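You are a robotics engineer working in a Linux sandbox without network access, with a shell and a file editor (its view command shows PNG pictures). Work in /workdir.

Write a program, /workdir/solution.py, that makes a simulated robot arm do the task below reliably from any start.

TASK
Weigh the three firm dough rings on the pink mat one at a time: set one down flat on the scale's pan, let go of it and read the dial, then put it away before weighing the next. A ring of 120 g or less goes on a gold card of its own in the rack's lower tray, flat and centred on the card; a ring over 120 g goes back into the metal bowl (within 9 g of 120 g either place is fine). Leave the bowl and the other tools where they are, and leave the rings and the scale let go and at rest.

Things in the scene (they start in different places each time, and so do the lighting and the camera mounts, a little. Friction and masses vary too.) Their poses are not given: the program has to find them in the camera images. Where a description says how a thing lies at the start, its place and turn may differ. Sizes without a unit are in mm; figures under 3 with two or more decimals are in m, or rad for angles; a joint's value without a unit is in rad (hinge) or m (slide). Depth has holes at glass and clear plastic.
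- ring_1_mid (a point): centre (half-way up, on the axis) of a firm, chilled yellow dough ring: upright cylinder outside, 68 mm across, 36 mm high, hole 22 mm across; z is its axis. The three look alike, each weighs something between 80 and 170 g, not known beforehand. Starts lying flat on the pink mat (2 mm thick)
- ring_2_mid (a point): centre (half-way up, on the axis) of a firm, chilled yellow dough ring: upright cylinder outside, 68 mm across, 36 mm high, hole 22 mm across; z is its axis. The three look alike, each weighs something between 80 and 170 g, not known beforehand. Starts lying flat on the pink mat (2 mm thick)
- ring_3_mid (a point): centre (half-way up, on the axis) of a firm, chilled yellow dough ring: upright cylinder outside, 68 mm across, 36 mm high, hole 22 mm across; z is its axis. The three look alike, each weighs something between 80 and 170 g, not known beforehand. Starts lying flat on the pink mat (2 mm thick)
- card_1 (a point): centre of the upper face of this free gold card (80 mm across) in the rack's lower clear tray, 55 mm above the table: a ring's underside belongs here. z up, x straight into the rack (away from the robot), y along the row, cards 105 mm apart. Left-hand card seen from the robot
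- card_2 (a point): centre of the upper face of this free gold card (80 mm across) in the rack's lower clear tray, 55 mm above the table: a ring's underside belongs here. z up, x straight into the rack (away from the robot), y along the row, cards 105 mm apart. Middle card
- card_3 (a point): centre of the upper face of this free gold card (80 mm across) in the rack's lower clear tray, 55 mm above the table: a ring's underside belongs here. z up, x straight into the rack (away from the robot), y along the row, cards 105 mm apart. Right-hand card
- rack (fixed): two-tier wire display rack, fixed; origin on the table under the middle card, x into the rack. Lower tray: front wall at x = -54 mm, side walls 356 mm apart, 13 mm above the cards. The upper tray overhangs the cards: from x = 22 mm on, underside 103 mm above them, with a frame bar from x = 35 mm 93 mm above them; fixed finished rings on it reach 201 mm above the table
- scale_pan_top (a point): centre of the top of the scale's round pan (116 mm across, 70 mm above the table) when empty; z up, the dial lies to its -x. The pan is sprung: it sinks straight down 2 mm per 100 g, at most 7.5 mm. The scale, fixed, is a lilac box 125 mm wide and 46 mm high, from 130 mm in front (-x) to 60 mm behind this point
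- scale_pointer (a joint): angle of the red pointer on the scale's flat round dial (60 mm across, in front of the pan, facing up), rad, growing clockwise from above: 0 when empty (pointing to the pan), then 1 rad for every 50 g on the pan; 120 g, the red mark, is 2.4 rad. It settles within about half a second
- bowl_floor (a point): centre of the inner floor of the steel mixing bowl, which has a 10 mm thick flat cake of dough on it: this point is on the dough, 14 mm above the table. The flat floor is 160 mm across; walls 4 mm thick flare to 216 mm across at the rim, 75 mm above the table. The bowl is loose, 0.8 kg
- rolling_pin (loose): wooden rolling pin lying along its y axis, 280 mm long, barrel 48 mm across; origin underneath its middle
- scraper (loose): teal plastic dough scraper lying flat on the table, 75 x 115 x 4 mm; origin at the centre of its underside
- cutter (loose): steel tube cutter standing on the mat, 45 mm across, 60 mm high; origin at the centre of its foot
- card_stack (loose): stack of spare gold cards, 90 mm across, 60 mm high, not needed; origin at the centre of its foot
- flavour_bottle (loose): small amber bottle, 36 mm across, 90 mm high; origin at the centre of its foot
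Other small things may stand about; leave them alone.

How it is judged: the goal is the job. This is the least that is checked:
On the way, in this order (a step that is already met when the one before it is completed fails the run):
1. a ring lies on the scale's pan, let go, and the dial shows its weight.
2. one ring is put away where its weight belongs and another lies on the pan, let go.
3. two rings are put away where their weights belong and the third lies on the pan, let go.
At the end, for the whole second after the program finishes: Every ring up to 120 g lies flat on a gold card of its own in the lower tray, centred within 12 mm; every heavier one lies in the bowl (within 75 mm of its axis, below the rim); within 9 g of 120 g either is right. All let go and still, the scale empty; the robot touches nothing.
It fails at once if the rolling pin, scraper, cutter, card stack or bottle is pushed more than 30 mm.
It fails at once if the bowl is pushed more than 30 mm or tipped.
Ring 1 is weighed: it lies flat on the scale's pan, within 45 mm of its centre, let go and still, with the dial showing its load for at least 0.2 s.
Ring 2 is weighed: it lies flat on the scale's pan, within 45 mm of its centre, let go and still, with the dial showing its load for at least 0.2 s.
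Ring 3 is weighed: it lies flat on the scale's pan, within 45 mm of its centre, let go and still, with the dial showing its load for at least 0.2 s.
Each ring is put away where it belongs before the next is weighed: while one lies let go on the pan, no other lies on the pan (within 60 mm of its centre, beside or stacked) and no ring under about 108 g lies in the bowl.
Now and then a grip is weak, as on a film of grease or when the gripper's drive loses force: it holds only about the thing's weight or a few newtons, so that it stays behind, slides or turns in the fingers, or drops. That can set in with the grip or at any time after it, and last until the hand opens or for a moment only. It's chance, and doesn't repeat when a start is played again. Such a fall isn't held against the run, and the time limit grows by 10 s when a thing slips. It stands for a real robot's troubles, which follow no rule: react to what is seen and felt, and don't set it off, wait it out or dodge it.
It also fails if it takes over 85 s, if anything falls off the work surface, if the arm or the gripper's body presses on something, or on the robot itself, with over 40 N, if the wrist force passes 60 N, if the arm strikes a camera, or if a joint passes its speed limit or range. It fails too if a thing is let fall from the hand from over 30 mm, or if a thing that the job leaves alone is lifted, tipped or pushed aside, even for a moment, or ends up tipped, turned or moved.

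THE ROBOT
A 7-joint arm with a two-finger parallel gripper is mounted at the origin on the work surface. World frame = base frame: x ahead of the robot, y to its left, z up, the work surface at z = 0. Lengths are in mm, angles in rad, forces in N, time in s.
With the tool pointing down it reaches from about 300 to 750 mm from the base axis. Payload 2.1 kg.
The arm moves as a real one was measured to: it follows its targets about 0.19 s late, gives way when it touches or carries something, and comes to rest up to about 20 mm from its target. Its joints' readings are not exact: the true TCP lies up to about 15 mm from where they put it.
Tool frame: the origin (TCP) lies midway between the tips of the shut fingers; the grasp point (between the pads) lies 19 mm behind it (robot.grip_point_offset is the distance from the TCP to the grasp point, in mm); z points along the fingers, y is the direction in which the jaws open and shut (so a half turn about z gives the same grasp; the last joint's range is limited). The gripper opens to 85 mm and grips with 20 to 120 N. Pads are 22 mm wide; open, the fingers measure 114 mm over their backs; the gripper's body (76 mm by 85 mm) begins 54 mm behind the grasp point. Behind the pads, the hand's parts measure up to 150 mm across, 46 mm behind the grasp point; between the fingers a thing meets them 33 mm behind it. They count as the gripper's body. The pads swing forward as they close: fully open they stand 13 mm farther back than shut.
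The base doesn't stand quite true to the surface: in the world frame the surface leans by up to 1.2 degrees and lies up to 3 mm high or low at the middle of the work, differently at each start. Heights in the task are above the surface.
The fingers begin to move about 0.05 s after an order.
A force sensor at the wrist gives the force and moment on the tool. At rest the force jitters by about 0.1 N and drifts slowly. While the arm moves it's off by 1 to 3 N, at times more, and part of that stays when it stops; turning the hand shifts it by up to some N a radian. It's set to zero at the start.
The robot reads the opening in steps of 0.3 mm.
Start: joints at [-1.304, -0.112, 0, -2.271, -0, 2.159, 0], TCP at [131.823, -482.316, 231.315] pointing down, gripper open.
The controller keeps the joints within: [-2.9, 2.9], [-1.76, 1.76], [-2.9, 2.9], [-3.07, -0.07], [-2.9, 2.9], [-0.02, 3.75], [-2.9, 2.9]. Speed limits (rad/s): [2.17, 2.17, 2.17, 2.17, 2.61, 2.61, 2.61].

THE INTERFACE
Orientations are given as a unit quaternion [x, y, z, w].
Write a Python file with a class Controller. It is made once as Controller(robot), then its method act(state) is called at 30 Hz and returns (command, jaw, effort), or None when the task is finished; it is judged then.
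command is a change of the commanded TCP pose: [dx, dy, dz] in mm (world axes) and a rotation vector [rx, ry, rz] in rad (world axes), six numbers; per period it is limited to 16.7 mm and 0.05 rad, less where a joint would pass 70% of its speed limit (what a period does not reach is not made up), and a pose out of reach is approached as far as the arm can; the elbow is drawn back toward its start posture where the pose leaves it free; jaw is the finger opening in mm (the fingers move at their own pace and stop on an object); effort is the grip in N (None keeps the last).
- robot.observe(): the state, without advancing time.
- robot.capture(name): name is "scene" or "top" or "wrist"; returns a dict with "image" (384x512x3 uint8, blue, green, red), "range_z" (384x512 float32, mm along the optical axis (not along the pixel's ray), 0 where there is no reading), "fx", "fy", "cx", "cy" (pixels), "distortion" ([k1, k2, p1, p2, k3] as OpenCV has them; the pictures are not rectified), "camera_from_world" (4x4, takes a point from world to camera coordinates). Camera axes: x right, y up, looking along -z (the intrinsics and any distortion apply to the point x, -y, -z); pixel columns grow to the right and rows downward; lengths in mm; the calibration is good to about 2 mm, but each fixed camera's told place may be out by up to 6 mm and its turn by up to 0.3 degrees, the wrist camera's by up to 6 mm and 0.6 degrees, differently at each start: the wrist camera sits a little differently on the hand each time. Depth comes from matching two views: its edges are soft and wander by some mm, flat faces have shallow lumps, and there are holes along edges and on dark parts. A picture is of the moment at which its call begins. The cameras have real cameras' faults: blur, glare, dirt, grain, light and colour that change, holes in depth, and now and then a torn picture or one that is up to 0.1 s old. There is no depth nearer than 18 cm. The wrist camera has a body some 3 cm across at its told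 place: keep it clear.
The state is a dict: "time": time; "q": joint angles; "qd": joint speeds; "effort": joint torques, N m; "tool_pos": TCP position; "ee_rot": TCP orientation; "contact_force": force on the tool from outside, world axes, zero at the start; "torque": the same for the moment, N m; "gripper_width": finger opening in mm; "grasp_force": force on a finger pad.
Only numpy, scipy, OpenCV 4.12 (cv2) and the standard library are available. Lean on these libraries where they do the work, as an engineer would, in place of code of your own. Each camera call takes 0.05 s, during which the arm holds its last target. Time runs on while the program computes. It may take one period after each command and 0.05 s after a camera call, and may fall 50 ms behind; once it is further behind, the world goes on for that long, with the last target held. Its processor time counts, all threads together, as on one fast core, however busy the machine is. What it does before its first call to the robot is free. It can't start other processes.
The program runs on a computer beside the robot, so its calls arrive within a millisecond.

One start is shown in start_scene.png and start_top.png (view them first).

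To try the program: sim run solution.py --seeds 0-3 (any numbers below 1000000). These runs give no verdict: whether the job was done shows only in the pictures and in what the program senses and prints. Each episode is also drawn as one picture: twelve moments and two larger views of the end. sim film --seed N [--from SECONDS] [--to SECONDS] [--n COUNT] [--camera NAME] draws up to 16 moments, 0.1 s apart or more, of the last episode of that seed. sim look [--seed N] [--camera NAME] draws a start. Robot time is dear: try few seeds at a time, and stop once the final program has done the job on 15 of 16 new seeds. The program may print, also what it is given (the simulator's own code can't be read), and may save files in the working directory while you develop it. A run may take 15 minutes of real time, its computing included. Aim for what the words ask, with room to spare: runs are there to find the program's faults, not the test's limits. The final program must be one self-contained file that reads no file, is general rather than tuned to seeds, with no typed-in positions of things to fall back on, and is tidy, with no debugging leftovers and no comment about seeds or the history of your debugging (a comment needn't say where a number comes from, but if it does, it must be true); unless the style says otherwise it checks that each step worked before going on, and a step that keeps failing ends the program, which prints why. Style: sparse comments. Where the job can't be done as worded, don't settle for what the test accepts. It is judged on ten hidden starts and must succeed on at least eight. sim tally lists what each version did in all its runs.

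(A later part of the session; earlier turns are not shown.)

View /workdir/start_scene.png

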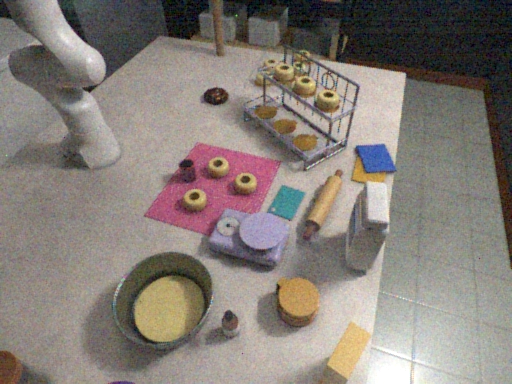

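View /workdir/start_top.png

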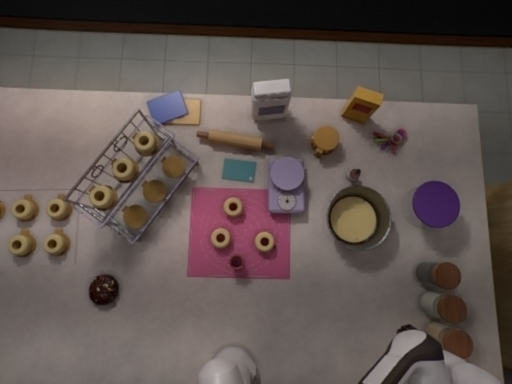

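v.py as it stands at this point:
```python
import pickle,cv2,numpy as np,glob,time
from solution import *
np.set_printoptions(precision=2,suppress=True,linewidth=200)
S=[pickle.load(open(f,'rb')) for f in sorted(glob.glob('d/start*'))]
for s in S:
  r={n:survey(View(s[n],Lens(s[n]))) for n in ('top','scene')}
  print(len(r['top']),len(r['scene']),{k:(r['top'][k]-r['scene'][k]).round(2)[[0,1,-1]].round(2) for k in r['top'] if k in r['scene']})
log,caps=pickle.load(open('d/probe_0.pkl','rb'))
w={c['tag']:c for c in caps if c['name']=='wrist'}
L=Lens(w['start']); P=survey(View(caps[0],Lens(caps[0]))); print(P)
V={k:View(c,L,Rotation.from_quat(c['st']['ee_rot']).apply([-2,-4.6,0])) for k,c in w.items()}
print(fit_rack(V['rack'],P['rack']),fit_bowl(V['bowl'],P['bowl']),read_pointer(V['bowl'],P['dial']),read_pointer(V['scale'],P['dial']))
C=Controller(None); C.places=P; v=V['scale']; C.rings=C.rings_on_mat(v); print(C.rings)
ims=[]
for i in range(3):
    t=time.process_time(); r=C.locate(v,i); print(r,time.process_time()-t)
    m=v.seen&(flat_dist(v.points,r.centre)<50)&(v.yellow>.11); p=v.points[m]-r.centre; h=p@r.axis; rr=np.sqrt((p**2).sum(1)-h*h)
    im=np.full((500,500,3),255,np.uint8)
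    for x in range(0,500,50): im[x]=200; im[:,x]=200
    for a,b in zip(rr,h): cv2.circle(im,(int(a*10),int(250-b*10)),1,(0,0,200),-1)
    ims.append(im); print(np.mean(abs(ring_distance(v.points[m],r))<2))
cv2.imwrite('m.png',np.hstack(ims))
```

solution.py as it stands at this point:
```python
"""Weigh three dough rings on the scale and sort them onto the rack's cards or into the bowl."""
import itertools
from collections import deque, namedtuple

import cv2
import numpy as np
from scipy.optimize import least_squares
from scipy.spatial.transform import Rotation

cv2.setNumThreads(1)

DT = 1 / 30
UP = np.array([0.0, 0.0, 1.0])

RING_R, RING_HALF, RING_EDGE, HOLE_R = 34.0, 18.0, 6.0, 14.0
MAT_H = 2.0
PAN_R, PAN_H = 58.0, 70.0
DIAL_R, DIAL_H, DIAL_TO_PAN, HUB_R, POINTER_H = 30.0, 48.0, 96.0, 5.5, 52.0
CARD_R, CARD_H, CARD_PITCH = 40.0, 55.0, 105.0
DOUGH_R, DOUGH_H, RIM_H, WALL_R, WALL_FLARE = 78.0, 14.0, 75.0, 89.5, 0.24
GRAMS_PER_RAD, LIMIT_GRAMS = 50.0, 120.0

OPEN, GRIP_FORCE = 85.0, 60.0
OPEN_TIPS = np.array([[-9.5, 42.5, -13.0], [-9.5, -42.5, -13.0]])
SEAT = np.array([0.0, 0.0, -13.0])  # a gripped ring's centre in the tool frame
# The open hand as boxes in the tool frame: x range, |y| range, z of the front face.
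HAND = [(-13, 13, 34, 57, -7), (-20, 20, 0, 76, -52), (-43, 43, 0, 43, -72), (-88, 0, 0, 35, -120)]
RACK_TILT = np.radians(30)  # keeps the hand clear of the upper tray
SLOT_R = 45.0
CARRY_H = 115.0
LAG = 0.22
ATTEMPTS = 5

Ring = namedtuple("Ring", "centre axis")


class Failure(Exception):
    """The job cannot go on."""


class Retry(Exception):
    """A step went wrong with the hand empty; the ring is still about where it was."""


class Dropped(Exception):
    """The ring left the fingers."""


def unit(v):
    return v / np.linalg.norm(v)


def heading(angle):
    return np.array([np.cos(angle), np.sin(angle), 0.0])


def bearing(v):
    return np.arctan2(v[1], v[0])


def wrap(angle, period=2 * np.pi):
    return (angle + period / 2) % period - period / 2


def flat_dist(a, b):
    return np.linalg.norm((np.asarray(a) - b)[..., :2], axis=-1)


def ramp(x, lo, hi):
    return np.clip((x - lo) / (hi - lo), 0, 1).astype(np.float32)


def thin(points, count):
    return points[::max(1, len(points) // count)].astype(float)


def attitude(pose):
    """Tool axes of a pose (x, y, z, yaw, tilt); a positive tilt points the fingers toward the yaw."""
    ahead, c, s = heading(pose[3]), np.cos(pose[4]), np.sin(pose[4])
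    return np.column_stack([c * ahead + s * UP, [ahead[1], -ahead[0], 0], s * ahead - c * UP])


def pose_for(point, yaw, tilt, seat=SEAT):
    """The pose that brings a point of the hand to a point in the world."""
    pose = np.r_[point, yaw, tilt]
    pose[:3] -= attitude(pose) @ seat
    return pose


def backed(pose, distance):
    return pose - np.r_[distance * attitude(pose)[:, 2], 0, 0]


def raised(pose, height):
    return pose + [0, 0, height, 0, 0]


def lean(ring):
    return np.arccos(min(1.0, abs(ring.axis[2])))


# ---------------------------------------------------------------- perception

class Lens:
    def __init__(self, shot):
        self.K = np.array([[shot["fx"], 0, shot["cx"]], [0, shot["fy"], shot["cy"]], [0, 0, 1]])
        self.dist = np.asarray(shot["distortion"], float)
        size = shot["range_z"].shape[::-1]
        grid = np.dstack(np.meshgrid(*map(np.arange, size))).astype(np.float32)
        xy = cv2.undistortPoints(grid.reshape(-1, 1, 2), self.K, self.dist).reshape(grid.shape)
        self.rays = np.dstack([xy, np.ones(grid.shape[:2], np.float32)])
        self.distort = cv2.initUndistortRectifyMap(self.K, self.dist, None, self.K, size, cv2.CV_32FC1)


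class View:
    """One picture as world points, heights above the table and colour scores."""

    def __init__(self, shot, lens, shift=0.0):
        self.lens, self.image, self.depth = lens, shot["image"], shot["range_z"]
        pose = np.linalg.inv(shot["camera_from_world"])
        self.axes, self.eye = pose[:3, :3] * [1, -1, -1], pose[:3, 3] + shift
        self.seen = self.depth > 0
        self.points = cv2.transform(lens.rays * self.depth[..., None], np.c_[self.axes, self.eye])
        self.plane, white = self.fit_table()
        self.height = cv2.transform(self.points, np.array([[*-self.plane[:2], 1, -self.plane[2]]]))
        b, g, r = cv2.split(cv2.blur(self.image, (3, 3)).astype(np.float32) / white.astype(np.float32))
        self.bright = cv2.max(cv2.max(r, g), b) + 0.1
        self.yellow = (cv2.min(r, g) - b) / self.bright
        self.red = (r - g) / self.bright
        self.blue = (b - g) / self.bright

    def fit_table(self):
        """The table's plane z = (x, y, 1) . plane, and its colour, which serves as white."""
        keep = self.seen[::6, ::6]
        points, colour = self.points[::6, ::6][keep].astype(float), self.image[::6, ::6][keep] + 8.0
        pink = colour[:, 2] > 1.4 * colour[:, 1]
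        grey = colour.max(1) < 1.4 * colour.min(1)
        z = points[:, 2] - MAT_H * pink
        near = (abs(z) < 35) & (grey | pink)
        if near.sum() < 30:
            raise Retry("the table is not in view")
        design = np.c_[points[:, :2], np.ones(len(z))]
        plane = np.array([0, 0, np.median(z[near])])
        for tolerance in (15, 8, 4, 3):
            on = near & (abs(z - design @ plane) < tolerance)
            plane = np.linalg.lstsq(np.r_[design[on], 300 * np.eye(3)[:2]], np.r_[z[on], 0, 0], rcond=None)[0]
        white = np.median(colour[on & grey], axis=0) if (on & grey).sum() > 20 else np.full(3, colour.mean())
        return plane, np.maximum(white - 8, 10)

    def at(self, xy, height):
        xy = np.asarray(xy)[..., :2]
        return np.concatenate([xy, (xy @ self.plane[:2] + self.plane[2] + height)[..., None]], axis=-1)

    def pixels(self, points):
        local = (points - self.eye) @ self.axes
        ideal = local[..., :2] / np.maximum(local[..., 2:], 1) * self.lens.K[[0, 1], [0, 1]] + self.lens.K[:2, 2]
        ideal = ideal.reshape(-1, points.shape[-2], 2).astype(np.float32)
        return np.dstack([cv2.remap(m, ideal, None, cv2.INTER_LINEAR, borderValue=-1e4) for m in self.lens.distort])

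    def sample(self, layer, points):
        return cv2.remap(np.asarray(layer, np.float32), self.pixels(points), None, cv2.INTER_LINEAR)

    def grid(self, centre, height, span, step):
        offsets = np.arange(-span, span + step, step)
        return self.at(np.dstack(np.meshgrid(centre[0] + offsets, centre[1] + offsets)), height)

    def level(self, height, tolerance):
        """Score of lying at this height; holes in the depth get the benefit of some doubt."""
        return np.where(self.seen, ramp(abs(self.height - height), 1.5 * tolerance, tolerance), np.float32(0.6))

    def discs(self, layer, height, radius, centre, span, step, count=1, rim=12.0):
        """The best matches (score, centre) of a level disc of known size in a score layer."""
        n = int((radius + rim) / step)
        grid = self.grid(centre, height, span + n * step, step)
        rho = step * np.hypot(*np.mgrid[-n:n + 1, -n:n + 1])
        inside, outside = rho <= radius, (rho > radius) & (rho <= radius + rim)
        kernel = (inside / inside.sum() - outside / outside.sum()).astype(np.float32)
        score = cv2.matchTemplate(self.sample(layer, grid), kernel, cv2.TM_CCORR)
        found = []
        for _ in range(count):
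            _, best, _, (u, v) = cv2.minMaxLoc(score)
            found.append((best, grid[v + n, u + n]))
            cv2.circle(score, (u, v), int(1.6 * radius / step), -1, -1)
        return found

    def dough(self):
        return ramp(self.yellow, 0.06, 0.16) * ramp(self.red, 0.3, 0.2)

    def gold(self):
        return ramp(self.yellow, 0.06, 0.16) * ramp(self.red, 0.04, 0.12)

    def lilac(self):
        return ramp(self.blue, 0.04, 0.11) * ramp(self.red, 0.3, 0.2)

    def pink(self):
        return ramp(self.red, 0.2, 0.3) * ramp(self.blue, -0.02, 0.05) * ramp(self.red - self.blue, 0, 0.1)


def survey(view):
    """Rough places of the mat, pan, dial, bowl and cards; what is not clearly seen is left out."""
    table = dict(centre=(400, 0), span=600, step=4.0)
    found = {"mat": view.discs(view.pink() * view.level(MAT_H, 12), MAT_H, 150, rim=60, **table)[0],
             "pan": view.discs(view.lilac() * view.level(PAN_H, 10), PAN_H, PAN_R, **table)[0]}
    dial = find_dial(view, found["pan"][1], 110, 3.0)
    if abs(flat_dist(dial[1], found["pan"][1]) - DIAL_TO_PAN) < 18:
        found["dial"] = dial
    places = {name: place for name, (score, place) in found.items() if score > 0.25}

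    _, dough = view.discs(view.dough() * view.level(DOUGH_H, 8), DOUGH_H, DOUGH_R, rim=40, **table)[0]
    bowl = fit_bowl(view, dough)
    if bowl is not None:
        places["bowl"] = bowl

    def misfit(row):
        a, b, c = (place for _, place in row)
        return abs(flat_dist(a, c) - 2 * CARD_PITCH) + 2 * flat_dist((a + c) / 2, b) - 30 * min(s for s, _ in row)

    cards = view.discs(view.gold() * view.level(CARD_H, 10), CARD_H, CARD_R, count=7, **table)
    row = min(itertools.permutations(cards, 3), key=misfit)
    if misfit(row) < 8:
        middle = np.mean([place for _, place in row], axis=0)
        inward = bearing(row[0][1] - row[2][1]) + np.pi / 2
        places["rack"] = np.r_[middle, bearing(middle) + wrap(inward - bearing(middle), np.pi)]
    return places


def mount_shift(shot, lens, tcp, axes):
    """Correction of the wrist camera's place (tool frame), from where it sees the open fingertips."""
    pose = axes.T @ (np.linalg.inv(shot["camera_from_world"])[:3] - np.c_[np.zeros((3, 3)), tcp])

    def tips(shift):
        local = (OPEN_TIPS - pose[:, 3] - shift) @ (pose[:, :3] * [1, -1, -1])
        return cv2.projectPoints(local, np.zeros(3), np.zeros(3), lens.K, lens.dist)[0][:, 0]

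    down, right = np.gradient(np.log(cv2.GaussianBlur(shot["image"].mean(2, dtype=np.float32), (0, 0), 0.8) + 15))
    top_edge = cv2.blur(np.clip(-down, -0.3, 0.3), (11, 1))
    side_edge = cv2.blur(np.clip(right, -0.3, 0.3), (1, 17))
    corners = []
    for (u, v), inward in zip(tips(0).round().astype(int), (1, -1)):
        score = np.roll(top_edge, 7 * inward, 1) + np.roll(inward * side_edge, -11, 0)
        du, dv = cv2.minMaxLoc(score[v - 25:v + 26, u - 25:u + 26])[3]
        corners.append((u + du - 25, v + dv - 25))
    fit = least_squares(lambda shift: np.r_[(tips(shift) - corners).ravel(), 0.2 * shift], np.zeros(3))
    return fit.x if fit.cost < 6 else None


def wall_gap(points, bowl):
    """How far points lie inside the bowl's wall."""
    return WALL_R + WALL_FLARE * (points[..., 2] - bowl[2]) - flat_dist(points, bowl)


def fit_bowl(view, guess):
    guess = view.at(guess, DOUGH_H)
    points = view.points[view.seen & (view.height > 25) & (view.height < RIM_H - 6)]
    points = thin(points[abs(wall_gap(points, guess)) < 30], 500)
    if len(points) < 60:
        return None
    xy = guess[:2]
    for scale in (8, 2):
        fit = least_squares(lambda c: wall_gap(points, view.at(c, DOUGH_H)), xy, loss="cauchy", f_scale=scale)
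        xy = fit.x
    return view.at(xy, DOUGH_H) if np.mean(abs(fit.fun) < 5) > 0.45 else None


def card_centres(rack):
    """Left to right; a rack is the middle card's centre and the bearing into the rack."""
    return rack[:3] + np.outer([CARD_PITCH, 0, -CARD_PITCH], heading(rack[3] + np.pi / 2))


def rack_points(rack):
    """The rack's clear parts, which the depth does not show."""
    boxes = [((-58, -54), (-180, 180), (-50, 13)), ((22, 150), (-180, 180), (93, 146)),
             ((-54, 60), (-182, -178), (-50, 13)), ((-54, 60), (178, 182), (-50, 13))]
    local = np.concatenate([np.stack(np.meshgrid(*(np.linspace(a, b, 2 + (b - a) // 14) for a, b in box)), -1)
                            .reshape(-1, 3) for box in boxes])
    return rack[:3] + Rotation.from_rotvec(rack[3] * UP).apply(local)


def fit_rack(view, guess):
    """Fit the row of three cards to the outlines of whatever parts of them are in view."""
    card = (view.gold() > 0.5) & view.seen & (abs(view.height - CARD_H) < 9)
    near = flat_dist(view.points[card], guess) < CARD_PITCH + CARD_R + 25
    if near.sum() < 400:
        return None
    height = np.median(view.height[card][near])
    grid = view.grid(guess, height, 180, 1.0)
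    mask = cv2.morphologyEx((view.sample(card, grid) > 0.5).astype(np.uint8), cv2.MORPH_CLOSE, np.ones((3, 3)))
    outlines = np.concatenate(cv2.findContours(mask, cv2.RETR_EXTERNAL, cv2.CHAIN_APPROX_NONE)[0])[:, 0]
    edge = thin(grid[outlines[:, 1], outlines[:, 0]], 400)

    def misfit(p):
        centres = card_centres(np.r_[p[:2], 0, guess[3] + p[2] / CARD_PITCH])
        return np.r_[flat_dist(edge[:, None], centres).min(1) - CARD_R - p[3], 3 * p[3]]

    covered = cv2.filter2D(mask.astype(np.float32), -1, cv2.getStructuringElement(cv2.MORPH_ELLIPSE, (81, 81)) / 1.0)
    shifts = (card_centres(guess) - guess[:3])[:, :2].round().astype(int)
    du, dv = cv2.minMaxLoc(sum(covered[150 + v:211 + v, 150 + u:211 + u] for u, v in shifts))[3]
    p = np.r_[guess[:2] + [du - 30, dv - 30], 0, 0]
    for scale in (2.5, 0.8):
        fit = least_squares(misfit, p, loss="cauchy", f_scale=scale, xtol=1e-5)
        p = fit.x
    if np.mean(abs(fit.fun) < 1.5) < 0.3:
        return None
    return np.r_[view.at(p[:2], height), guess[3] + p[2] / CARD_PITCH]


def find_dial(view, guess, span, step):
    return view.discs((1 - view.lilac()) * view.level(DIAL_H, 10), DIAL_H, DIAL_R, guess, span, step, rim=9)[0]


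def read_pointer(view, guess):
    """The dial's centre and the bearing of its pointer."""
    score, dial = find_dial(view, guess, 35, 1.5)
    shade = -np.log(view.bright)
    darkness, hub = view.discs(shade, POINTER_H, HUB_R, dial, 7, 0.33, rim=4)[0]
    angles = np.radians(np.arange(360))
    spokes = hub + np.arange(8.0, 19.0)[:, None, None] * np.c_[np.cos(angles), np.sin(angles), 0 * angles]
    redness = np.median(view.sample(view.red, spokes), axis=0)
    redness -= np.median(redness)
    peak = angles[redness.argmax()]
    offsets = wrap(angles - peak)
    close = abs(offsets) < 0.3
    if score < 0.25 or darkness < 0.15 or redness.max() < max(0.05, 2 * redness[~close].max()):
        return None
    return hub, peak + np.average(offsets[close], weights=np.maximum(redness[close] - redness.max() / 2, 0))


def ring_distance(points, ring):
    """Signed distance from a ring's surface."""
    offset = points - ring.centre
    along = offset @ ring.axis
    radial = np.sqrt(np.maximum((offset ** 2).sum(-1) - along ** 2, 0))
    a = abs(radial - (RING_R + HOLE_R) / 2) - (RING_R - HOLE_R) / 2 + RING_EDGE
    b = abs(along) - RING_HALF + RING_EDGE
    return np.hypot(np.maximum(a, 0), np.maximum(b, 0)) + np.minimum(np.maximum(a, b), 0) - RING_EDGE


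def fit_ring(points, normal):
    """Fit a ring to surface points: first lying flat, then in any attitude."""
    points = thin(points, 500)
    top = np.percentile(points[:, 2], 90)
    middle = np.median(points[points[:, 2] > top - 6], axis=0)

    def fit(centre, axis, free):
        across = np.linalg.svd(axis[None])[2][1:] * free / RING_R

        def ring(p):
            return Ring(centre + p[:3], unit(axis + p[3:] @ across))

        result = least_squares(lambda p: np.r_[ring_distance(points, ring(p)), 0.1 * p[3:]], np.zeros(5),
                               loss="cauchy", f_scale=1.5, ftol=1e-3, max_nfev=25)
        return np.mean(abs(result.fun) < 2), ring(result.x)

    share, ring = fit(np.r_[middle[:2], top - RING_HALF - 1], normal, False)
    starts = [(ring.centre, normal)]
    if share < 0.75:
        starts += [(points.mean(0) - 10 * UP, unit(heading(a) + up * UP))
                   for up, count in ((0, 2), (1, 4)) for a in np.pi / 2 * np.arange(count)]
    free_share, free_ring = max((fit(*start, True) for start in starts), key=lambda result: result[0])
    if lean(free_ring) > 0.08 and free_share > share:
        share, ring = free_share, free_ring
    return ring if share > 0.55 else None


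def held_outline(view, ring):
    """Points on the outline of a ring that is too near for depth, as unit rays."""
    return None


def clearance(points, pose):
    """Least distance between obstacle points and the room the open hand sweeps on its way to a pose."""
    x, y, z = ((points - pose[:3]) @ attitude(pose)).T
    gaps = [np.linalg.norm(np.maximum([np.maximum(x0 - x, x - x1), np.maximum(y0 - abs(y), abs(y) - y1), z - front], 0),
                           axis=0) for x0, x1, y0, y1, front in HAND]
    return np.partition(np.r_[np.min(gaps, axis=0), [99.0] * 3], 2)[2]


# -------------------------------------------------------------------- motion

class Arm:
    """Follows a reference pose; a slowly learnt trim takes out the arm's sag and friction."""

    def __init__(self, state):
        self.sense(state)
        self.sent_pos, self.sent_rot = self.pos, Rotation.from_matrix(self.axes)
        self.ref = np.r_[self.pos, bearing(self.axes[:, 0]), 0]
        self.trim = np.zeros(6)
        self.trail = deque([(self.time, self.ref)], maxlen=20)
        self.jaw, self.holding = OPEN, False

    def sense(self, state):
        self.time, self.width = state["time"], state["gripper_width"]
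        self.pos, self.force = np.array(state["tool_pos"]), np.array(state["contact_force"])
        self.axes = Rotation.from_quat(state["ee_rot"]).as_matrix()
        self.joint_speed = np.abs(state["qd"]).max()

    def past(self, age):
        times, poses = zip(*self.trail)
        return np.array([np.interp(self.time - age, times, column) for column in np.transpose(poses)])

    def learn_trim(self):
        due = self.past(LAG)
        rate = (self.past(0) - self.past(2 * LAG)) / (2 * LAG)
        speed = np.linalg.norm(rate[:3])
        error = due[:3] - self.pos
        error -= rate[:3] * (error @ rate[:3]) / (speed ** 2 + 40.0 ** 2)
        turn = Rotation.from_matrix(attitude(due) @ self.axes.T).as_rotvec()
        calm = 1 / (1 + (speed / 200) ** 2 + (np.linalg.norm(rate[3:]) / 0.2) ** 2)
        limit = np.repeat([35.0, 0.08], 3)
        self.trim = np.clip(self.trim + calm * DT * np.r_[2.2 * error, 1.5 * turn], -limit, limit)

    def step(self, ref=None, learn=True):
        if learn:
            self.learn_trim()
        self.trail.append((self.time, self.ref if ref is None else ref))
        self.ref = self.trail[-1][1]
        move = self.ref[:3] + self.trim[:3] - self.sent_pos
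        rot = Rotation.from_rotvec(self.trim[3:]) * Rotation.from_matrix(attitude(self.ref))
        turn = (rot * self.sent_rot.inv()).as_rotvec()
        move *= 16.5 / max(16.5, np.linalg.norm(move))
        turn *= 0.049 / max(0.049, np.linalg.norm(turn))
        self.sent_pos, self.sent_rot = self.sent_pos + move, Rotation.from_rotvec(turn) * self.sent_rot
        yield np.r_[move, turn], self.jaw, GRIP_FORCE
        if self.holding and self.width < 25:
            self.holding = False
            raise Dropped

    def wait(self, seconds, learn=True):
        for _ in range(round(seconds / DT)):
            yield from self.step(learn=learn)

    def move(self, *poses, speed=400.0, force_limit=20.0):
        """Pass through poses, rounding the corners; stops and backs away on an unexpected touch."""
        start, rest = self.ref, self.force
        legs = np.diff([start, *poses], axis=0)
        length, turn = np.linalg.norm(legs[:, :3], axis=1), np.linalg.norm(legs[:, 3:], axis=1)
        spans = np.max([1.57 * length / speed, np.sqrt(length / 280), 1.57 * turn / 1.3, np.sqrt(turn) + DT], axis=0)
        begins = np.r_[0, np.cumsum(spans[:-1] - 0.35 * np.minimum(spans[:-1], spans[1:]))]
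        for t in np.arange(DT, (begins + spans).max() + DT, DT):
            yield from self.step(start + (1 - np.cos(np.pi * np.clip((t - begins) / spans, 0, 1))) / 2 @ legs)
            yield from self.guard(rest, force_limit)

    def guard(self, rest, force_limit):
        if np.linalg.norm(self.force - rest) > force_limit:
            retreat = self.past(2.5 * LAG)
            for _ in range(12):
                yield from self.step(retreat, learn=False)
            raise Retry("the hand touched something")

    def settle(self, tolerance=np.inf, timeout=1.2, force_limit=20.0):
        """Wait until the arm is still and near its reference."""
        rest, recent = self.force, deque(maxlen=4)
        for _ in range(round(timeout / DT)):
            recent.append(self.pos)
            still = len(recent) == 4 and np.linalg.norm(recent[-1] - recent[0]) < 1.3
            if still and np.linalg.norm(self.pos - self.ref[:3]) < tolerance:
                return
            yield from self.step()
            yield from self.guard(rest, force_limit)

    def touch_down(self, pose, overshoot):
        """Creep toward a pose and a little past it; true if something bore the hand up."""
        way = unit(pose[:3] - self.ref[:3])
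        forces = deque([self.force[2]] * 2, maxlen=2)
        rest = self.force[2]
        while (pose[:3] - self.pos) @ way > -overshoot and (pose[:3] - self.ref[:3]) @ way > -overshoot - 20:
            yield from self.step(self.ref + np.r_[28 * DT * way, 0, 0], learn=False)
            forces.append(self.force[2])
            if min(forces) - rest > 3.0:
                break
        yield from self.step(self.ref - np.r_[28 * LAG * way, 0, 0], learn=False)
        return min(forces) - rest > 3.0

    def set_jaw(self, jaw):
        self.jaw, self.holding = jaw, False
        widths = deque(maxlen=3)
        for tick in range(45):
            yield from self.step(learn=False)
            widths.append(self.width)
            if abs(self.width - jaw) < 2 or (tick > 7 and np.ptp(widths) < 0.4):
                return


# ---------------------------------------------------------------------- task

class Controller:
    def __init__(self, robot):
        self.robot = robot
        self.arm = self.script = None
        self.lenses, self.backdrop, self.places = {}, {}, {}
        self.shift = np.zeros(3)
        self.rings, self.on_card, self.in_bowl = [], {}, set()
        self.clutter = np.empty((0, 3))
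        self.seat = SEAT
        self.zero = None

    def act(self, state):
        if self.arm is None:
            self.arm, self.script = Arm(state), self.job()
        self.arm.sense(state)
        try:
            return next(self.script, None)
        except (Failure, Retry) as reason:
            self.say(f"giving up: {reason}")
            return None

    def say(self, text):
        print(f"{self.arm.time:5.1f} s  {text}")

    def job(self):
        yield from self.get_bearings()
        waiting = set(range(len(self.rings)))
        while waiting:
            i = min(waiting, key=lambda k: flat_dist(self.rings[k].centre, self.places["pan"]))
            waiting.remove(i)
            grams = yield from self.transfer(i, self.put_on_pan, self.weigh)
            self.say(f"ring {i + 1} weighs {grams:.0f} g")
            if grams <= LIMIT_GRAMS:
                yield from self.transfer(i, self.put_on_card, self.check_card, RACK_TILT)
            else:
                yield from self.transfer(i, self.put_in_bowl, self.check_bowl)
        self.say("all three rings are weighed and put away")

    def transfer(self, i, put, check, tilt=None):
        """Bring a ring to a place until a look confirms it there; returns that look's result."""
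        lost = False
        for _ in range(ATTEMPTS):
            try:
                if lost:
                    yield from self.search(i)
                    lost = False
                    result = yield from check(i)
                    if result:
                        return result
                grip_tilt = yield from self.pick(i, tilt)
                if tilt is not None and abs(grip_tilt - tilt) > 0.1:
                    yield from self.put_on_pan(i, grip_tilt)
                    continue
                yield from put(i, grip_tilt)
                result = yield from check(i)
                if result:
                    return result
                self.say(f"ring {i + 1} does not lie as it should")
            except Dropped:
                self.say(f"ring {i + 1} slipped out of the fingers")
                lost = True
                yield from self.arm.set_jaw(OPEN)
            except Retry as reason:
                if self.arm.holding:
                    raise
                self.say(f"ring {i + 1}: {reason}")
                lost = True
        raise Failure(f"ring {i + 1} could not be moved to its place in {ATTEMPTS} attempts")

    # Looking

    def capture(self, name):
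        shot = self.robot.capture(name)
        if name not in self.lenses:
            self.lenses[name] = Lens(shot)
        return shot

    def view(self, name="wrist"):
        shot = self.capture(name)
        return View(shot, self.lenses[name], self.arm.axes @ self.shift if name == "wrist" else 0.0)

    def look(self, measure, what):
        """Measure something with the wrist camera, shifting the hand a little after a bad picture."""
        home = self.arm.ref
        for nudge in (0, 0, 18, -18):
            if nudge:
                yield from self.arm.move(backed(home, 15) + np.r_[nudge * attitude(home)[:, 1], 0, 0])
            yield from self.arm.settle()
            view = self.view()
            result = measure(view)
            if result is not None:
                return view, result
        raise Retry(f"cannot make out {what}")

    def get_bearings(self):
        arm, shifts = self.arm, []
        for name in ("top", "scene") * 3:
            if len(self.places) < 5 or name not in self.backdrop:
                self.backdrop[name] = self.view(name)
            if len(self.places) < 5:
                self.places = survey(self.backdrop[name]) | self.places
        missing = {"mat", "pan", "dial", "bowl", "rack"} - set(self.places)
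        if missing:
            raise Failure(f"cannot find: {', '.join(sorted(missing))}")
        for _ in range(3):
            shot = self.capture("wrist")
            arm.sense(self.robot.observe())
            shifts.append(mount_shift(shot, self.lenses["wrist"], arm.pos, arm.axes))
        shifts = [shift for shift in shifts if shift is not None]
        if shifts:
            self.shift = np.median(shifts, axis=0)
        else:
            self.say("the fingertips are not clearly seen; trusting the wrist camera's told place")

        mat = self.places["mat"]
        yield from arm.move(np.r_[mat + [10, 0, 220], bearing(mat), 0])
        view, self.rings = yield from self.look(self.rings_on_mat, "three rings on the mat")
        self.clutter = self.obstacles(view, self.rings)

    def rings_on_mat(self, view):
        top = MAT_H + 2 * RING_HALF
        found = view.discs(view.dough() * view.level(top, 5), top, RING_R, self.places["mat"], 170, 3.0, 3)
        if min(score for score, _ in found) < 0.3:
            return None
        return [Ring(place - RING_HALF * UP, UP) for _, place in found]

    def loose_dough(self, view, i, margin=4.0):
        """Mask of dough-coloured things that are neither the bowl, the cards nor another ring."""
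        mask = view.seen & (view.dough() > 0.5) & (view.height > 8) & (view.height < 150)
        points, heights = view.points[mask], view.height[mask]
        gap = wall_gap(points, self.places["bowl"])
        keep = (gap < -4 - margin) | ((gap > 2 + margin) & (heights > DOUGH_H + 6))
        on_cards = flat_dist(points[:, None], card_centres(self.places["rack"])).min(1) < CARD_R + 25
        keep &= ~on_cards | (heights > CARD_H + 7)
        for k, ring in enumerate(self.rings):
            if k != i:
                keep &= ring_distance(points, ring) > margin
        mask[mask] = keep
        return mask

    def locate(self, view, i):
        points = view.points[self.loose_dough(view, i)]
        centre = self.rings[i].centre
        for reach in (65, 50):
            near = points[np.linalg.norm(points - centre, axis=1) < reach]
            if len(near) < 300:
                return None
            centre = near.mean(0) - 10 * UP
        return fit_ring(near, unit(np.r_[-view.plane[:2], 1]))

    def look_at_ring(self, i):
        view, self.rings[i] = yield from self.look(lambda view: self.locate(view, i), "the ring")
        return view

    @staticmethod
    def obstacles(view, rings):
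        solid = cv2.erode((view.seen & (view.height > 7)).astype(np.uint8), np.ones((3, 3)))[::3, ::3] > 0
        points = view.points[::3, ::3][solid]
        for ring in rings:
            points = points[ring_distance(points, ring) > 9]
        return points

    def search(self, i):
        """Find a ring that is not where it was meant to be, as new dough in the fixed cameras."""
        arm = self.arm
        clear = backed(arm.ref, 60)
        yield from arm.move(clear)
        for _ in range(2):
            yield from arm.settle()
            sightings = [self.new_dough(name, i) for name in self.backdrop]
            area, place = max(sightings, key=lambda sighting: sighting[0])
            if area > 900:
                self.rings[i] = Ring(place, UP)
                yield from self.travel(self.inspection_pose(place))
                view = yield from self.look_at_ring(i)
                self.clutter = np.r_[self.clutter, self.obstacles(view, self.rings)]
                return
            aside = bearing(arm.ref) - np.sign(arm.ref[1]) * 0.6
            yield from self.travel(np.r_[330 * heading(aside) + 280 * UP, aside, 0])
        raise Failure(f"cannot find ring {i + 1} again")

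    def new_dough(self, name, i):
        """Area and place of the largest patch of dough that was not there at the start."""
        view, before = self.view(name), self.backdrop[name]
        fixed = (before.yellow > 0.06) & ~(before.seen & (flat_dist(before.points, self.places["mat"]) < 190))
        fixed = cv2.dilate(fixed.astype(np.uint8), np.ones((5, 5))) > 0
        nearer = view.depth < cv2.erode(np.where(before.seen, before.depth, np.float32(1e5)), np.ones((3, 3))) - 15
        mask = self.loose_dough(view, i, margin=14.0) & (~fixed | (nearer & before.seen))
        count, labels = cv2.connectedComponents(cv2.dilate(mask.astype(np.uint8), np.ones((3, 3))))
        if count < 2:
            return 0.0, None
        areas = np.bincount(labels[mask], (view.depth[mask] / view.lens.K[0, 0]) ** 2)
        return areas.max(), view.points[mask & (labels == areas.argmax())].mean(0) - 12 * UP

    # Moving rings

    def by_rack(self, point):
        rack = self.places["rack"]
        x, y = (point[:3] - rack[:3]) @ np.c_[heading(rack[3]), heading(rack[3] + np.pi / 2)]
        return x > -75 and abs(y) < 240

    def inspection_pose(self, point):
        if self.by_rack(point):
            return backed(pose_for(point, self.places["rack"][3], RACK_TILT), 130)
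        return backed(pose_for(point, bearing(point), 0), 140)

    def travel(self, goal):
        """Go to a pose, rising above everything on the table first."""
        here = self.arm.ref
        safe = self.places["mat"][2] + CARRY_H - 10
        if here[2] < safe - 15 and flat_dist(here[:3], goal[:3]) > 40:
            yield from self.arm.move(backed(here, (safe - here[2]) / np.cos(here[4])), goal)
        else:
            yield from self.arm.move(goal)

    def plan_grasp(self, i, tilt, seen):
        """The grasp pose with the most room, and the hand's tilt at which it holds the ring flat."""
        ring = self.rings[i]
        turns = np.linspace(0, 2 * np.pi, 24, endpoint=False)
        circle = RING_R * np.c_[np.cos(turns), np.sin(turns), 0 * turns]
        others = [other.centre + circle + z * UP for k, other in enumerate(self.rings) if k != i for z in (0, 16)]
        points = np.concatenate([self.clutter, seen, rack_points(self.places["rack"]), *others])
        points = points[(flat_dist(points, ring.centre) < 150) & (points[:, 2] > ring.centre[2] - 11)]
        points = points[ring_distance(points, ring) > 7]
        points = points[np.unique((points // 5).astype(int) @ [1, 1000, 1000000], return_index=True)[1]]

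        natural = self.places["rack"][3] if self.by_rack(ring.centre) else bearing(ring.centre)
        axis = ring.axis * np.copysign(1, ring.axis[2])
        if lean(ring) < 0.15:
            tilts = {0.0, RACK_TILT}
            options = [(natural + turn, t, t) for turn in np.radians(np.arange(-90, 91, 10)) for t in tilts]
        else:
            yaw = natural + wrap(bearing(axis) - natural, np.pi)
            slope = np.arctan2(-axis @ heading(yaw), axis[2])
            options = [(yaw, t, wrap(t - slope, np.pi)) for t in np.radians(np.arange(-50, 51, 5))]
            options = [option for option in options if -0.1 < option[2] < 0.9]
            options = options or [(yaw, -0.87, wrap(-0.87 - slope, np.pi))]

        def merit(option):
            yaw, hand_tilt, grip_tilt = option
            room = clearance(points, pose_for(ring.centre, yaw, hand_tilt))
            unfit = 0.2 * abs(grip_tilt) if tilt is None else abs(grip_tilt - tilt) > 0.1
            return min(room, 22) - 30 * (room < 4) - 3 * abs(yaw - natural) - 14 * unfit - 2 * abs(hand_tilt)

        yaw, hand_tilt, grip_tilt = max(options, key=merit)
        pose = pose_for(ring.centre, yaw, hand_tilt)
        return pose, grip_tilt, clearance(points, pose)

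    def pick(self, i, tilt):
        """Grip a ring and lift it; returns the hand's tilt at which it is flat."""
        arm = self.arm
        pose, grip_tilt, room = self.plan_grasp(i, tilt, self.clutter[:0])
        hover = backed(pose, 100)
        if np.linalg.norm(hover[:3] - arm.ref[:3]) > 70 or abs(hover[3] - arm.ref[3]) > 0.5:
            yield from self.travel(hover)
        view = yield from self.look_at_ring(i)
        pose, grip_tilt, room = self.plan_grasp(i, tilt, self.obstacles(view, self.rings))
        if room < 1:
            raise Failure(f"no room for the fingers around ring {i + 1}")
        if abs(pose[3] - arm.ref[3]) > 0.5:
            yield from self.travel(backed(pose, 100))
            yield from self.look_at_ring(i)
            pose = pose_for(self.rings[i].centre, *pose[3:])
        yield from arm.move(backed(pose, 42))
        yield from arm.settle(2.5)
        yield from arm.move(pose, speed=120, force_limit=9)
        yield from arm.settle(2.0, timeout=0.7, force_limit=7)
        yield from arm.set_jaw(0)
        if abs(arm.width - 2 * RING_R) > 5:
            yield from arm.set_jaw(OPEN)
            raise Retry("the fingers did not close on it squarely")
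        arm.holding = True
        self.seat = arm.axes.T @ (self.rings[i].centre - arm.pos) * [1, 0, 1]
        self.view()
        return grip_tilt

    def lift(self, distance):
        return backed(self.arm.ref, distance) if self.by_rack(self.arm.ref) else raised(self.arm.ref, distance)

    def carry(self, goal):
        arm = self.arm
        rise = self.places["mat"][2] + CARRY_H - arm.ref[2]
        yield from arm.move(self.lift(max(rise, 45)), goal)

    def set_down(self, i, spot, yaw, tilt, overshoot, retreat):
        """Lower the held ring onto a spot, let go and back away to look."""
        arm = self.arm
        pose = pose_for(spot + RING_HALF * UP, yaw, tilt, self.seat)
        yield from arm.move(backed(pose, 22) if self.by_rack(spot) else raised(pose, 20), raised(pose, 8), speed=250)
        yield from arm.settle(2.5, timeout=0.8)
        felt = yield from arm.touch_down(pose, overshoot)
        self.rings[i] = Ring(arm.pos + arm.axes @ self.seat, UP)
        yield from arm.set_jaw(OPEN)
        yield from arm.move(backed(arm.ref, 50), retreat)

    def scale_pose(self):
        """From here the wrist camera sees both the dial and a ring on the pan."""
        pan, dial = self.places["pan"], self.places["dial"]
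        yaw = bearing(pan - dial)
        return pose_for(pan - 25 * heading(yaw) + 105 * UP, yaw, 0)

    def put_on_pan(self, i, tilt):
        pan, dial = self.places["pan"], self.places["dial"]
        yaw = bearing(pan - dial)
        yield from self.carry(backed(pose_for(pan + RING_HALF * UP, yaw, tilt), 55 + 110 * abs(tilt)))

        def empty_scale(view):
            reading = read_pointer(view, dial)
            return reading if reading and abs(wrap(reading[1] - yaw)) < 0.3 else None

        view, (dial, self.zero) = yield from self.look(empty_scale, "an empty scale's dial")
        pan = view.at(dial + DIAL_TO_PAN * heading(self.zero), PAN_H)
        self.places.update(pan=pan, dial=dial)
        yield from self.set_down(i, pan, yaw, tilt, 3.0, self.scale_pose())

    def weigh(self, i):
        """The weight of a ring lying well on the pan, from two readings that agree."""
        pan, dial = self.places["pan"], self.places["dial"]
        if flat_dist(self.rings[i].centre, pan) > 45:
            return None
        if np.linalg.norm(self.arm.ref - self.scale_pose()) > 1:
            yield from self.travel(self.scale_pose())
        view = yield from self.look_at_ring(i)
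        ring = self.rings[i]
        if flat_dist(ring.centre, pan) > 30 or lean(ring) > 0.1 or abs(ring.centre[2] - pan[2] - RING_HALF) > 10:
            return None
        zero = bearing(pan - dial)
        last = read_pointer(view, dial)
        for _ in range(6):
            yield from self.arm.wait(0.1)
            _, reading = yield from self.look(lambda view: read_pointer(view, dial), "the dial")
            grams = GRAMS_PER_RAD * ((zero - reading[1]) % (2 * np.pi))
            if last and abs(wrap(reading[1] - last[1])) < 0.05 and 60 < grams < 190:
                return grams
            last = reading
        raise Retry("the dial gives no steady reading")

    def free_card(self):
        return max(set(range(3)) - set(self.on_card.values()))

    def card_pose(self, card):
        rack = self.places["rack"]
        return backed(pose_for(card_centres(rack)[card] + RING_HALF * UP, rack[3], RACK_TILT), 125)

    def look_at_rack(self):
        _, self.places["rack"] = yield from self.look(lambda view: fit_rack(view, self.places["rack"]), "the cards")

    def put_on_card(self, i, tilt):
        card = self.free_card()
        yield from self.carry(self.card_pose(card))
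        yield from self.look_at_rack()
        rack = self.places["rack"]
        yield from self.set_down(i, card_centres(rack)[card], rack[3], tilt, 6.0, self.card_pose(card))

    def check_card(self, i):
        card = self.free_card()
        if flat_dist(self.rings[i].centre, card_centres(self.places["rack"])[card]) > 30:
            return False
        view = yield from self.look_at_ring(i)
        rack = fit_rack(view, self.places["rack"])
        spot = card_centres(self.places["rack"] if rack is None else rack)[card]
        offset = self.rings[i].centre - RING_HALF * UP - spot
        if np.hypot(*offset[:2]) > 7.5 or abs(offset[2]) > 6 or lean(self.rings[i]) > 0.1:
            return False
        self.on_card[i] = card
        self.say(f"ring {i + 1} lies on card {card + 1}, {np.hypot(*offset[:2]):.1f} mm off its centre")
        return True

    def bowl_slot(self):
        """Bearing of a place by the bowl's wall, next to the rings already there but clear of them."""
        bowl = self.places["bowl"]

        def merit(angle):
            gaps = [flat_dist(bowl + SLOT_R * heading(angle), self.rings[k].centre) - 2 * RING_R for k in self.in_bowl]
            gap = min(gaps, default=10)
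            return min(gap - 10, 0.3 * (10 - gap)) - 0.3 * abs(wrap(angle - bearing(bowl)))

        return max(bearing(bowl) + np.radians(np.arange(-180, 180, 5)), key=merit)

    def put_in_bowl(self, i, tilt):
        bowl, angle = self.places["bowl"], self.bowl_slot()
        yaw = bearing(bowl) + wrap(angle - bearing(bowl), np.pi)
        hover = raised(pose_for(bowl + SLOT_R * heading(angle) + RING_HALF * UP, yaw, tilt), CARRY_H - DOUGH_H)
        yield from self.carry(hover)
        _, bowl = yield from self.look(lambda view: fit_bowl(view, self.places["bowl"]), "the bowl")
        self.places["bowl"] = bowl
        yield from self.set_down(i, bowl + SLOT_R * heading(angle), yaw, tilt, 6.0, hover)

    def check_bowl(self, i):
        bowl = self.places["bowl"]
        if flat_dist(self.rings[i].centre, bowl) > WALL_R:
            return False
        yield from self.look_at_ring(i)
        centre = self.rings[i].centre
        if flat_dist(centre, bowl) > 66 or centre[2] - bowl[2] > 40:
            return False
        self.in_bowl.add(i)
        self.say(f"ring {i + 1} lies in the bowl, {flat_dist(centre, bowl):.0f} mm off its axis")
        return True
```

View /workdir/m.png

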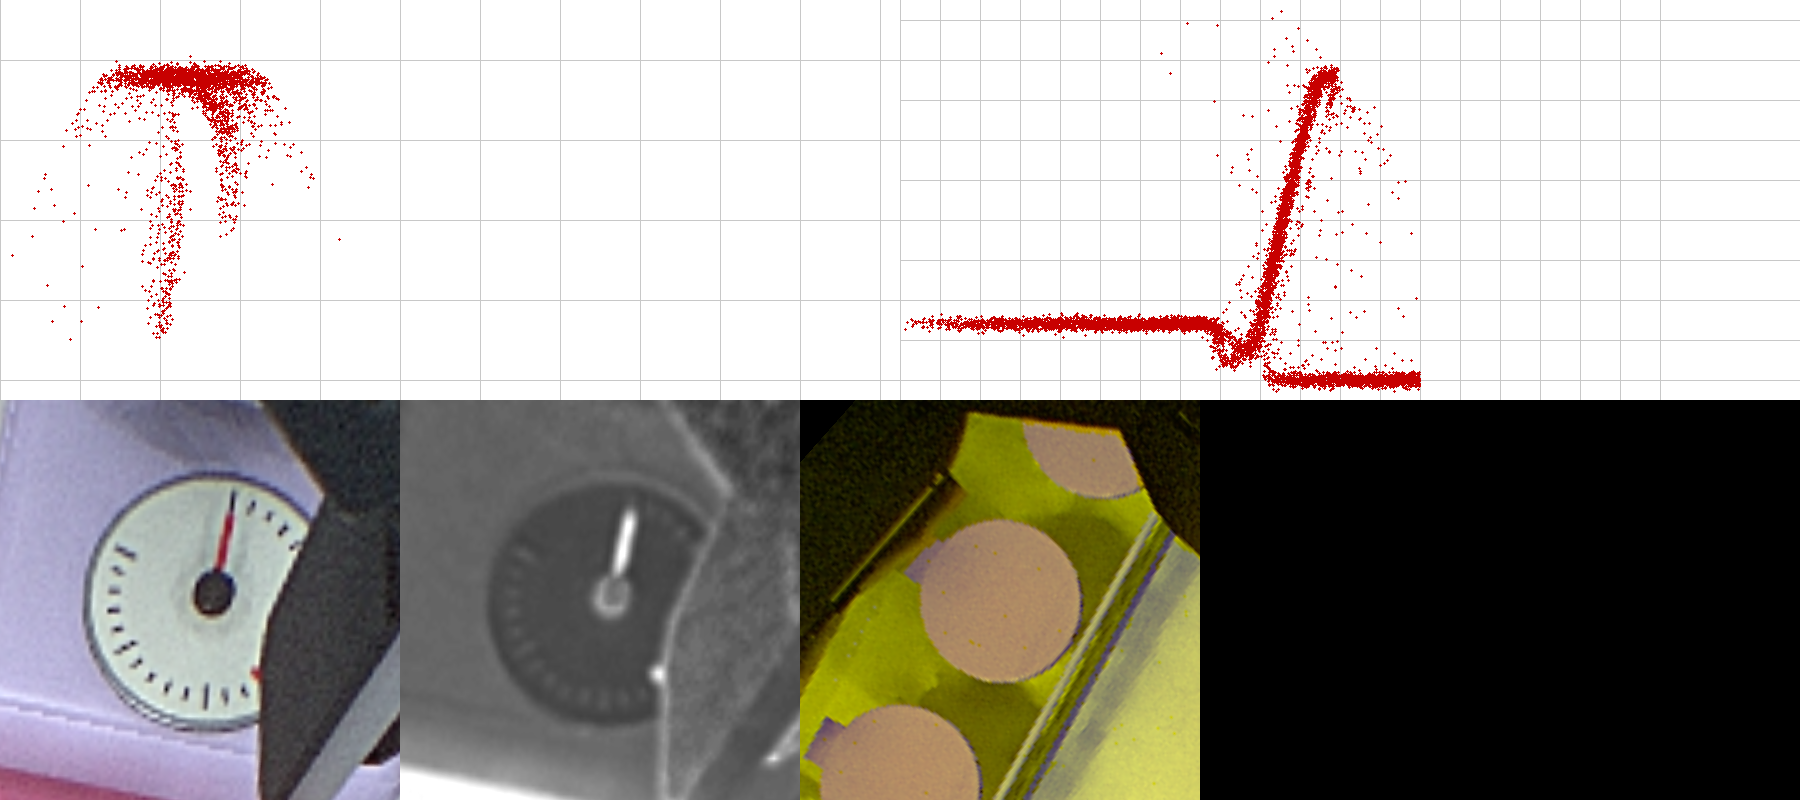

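```bash
cd /workdir; python3 - <<'E'
s=open('solution.py').read()
s=s.replace("np.linalg.norm((np.asarray(a) - b)[..., :2], axis=-1)","np.linalg.norm(a[..., :2] - b[..., :2], axis=-1)")
s=s.replace('''    found = {"mat": view.discs(view.pink() * view.level(MAT_H, 12), MAT_H, 150, rim=60, **table)[0],
             "pan": view.discs(view.lilac() * view.level(PAN_H, 10), PAN_H, PAN_R, **table)[0]}
''','''    found = {"pan": view.discs(view.lilac() * view.level(PAN_H, 10), PAN_H, PAN_R, **table)[0]}
''')
s=s.replace('''    _, dough = view.discs(''','''    grid = view.grid(height=MAT_H, **table)
    pink = (view.sample(view.pink() * view.level(MAT_H, 12), grid) > 0.4).astype(np.uint8)
    patches = cv2.findContours(pink, cv2.RETR_EXTERNAL, cv2.CHAIN_APPROX_SIMPLE)[0]
    if patches:
        (u, v), sides, _ = cv2.minAreaRect(max(patches, key=cv2.contourArea))
        if min(sides) * table["step"] > 240:
            places["mat"] = grid[round(v), round(u)]

    _, dough = view.discs(''')
open('solution.py','w').write(s)
E
cat >> v.py <<'E'
ims2=[]
for s in S[:3]:
    v=View(s['top'],Lens(s['top'])); ims2.append(cv2.resize(cv2.cvtColor((v.pink()*255).astype(np.uint8),8),(500,375)))
cv2.imwrite('m.png',np.vstack([np.hstack(ims),np.hstack(ims2)]))
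E
python3 v.py | cut -c1-250
```

View /workdir/m.png

```text
5 5 {'pan': array([-8.  ,  8.  , -4.78]), 'dial': array([-5.  ,  8.  , -4.61]), 'mat': array([-8. ,  4. , -3.9]), 'bowl': array([-5.75,  3.92, -5.06]), 'rack': array([-5.33,  6.67, -0.01])}
5 5 {'pan': array([ 0.  ,  8.  , -6.04]), 'dial': array([ 0.  ,  5.  , -6.12]), 'mat': array([-4.  ,  4.  , -6.59]), 'bowl': array([-0.97,  3.75, -5.03]), 'rack': array([ 1.33,  6.67, -0.  ])}
5 5 {'pan': array([ 4.,  0., -1.]), 'dial': array([ 7.  ,  0.  , -1.24]), 'mat': array([ 8.  ,  0.  , -1.82]), 'bowl': array([ 6.91, -2.91, -0.97]), 'rack': array([ 6.67, -1.33,  0.  ])}
5 5 {'pan': array([ 0. , -4. ,  6.1]), 'dial': array([ 3.  , -4.  ,  6.33]), 'mat': array([ 0.  , -4.  ,  6.34]), 'bowl': array([-0.14, -2.8 ,  7.38]), 'rack': array([0., 0., 0.])}
5 5 {'pan': array([  0.  ,   4.  , -10.64]), 'dial': array([  3.  ,   4.  , -10.84]), 'mat': array([  4.  ,   4.  , -11.02]), 'bowl': array([  0.06,   3.19, -11.83]), 'rack': array([2.67, 5.33, 0.  ])}
5 5 {'pan': array([ 0.  ,  4.  , -0.26]), 'dial': array([ 3.  ,  7.  , -0.32]), 'mat': array([ 4.  ,  8.  , -0.34]), 'bowl': array([-1.83,  3.78, -1.03]), 'rack': array([ 1.33,  1.33, -0.01])}
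5 5 {'pan': array([ 0.  ,  4.  , -2.18]), 'dial': array([ 3.  ,  1.  , -2.39]), 'mat': array([ 4.  , -4.  , -2.91]), 'bowl': array([ 1.14,  0.49, -1.14]), 'rack': array([0., 0., 0.])}
5 5 {'pan': array([ 0.  ,  4.  , -3.81]), 'dial': array([ 3.  ,  1.  , -4.38]), 'mat': array([-4.  , -4.  , -5.57]), 'bowl': array([-1.22, -2.17, -4.94]), 'rack': array([-2.67,  2.67,  0.04])}
5 5 {'pan': array([-8.  ,  0.  ,  7.42]), 'dial': array([-8. ,  0. ,  7.9]), 'mat': array([-8.  ,  0.  ,  8.89]), 'bowl': array([-8.25, -0.04,  7.62]), 'rack': array([-8.  , -1.33,  0.02])}
5 5 {'pan': array([ 8.  ,  4.  , -7.21]), 'dial': array([ 8.  ,  7.  , -7.18]), 'mat': array([ 8.  ,  4.  , -7.83]), 'bowl': array([ 6.67,  2.26, -6.08]), 'rack': array([9.33, 4.  , 0.  ])}
5 5 {'pan': array([-8.  ,  0.  , -5.54]), 'dial': array([-8.  ,  3.  , -5.01]), 'mat': array([-8. ,  0. , -3.9]), 'bowl': array([-7.59, -0.88, -4.82]), 'rack': array([-6.67,  0.  ,  0.01])}
5 5 {'pan': array([-8.  ,  4.  , -0.66]), 'dial': array([ 1.  ,  4.  , -0.59]), 'mat': array([-4.  , 12.  , -0.52]), 'bowl': array([-3.2 ,  4.81, -0.94]), 'rack': array([-1.33,  8.  , -0.01])}
5 5 {'pan': array([-4.  ,  8.  ,  5.88]), 'dial': array([-1.  ,  5.  ,  6.14]), 'mat': array([-4.  ,  4.  ,  6.56]), 'bowl': array([-1.74,  6.58,  5.02]), 'rack': array([-4.,  8., -0.])}
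5 5 {'pan': array([ 8. , 12. ,  9.6]), 'dial': array([5.  , 6.  , 9.46]), 'mat': array([8. , 0. , 9.3]), 'bowl': array([8.52, 6.46, 7.8 ]), 'rack': array([ 8.,  4., -0.])}
{'pan': array([ 660.  , -180.  ,   60.76]), 'dial': array([ 571.  , -158.  ,   40.34]), 'mat': array([440.  ,  -4.  ,  -2.92]), 'bowl': array([ 499.3 , -364.54,    6.87]), 'rack': array([544.  , 296.  ,  49.32,   1.06])}
[558.39 287.19  64.83   1.06] [ 507.88 -380.21   26.02] (array([ 577.42, -177.05,   57.96]), np.float64(6.0698104805787425)) (array([ 582.43, -170.21,   61.99]), np.float64(6.074300539765591))
[Ring(centre=array([537.  , -45.  ,  27.43]), axis=array([0., 0., 1.])), Ring(centre=array([465.  ,  60.  ,  25.03]), axis=array([0., 0., 1.])), Ring(centre=array([432.  , -93.  ,  27.53]), axis=array([0., 0., 1.]))]
Ring(centre=array([542.52, -42.4 ,  27.12]), axis=array([-0.01,  0.02,  1.  ])) 0.012238124000000017
0.937970598780925
Ring(centre=array([468.49,  66.28,  24.65]), axis=array([-0.01,  0.02,  1.  ])) 0.01316461499999999
0.9078694817658349
Ring(centre=array([434.2 , -90.47,  27.24]), axis=array([-0.01,  0.02,  1.  ])) 0.013199175999999646
0.8911516853932584
```

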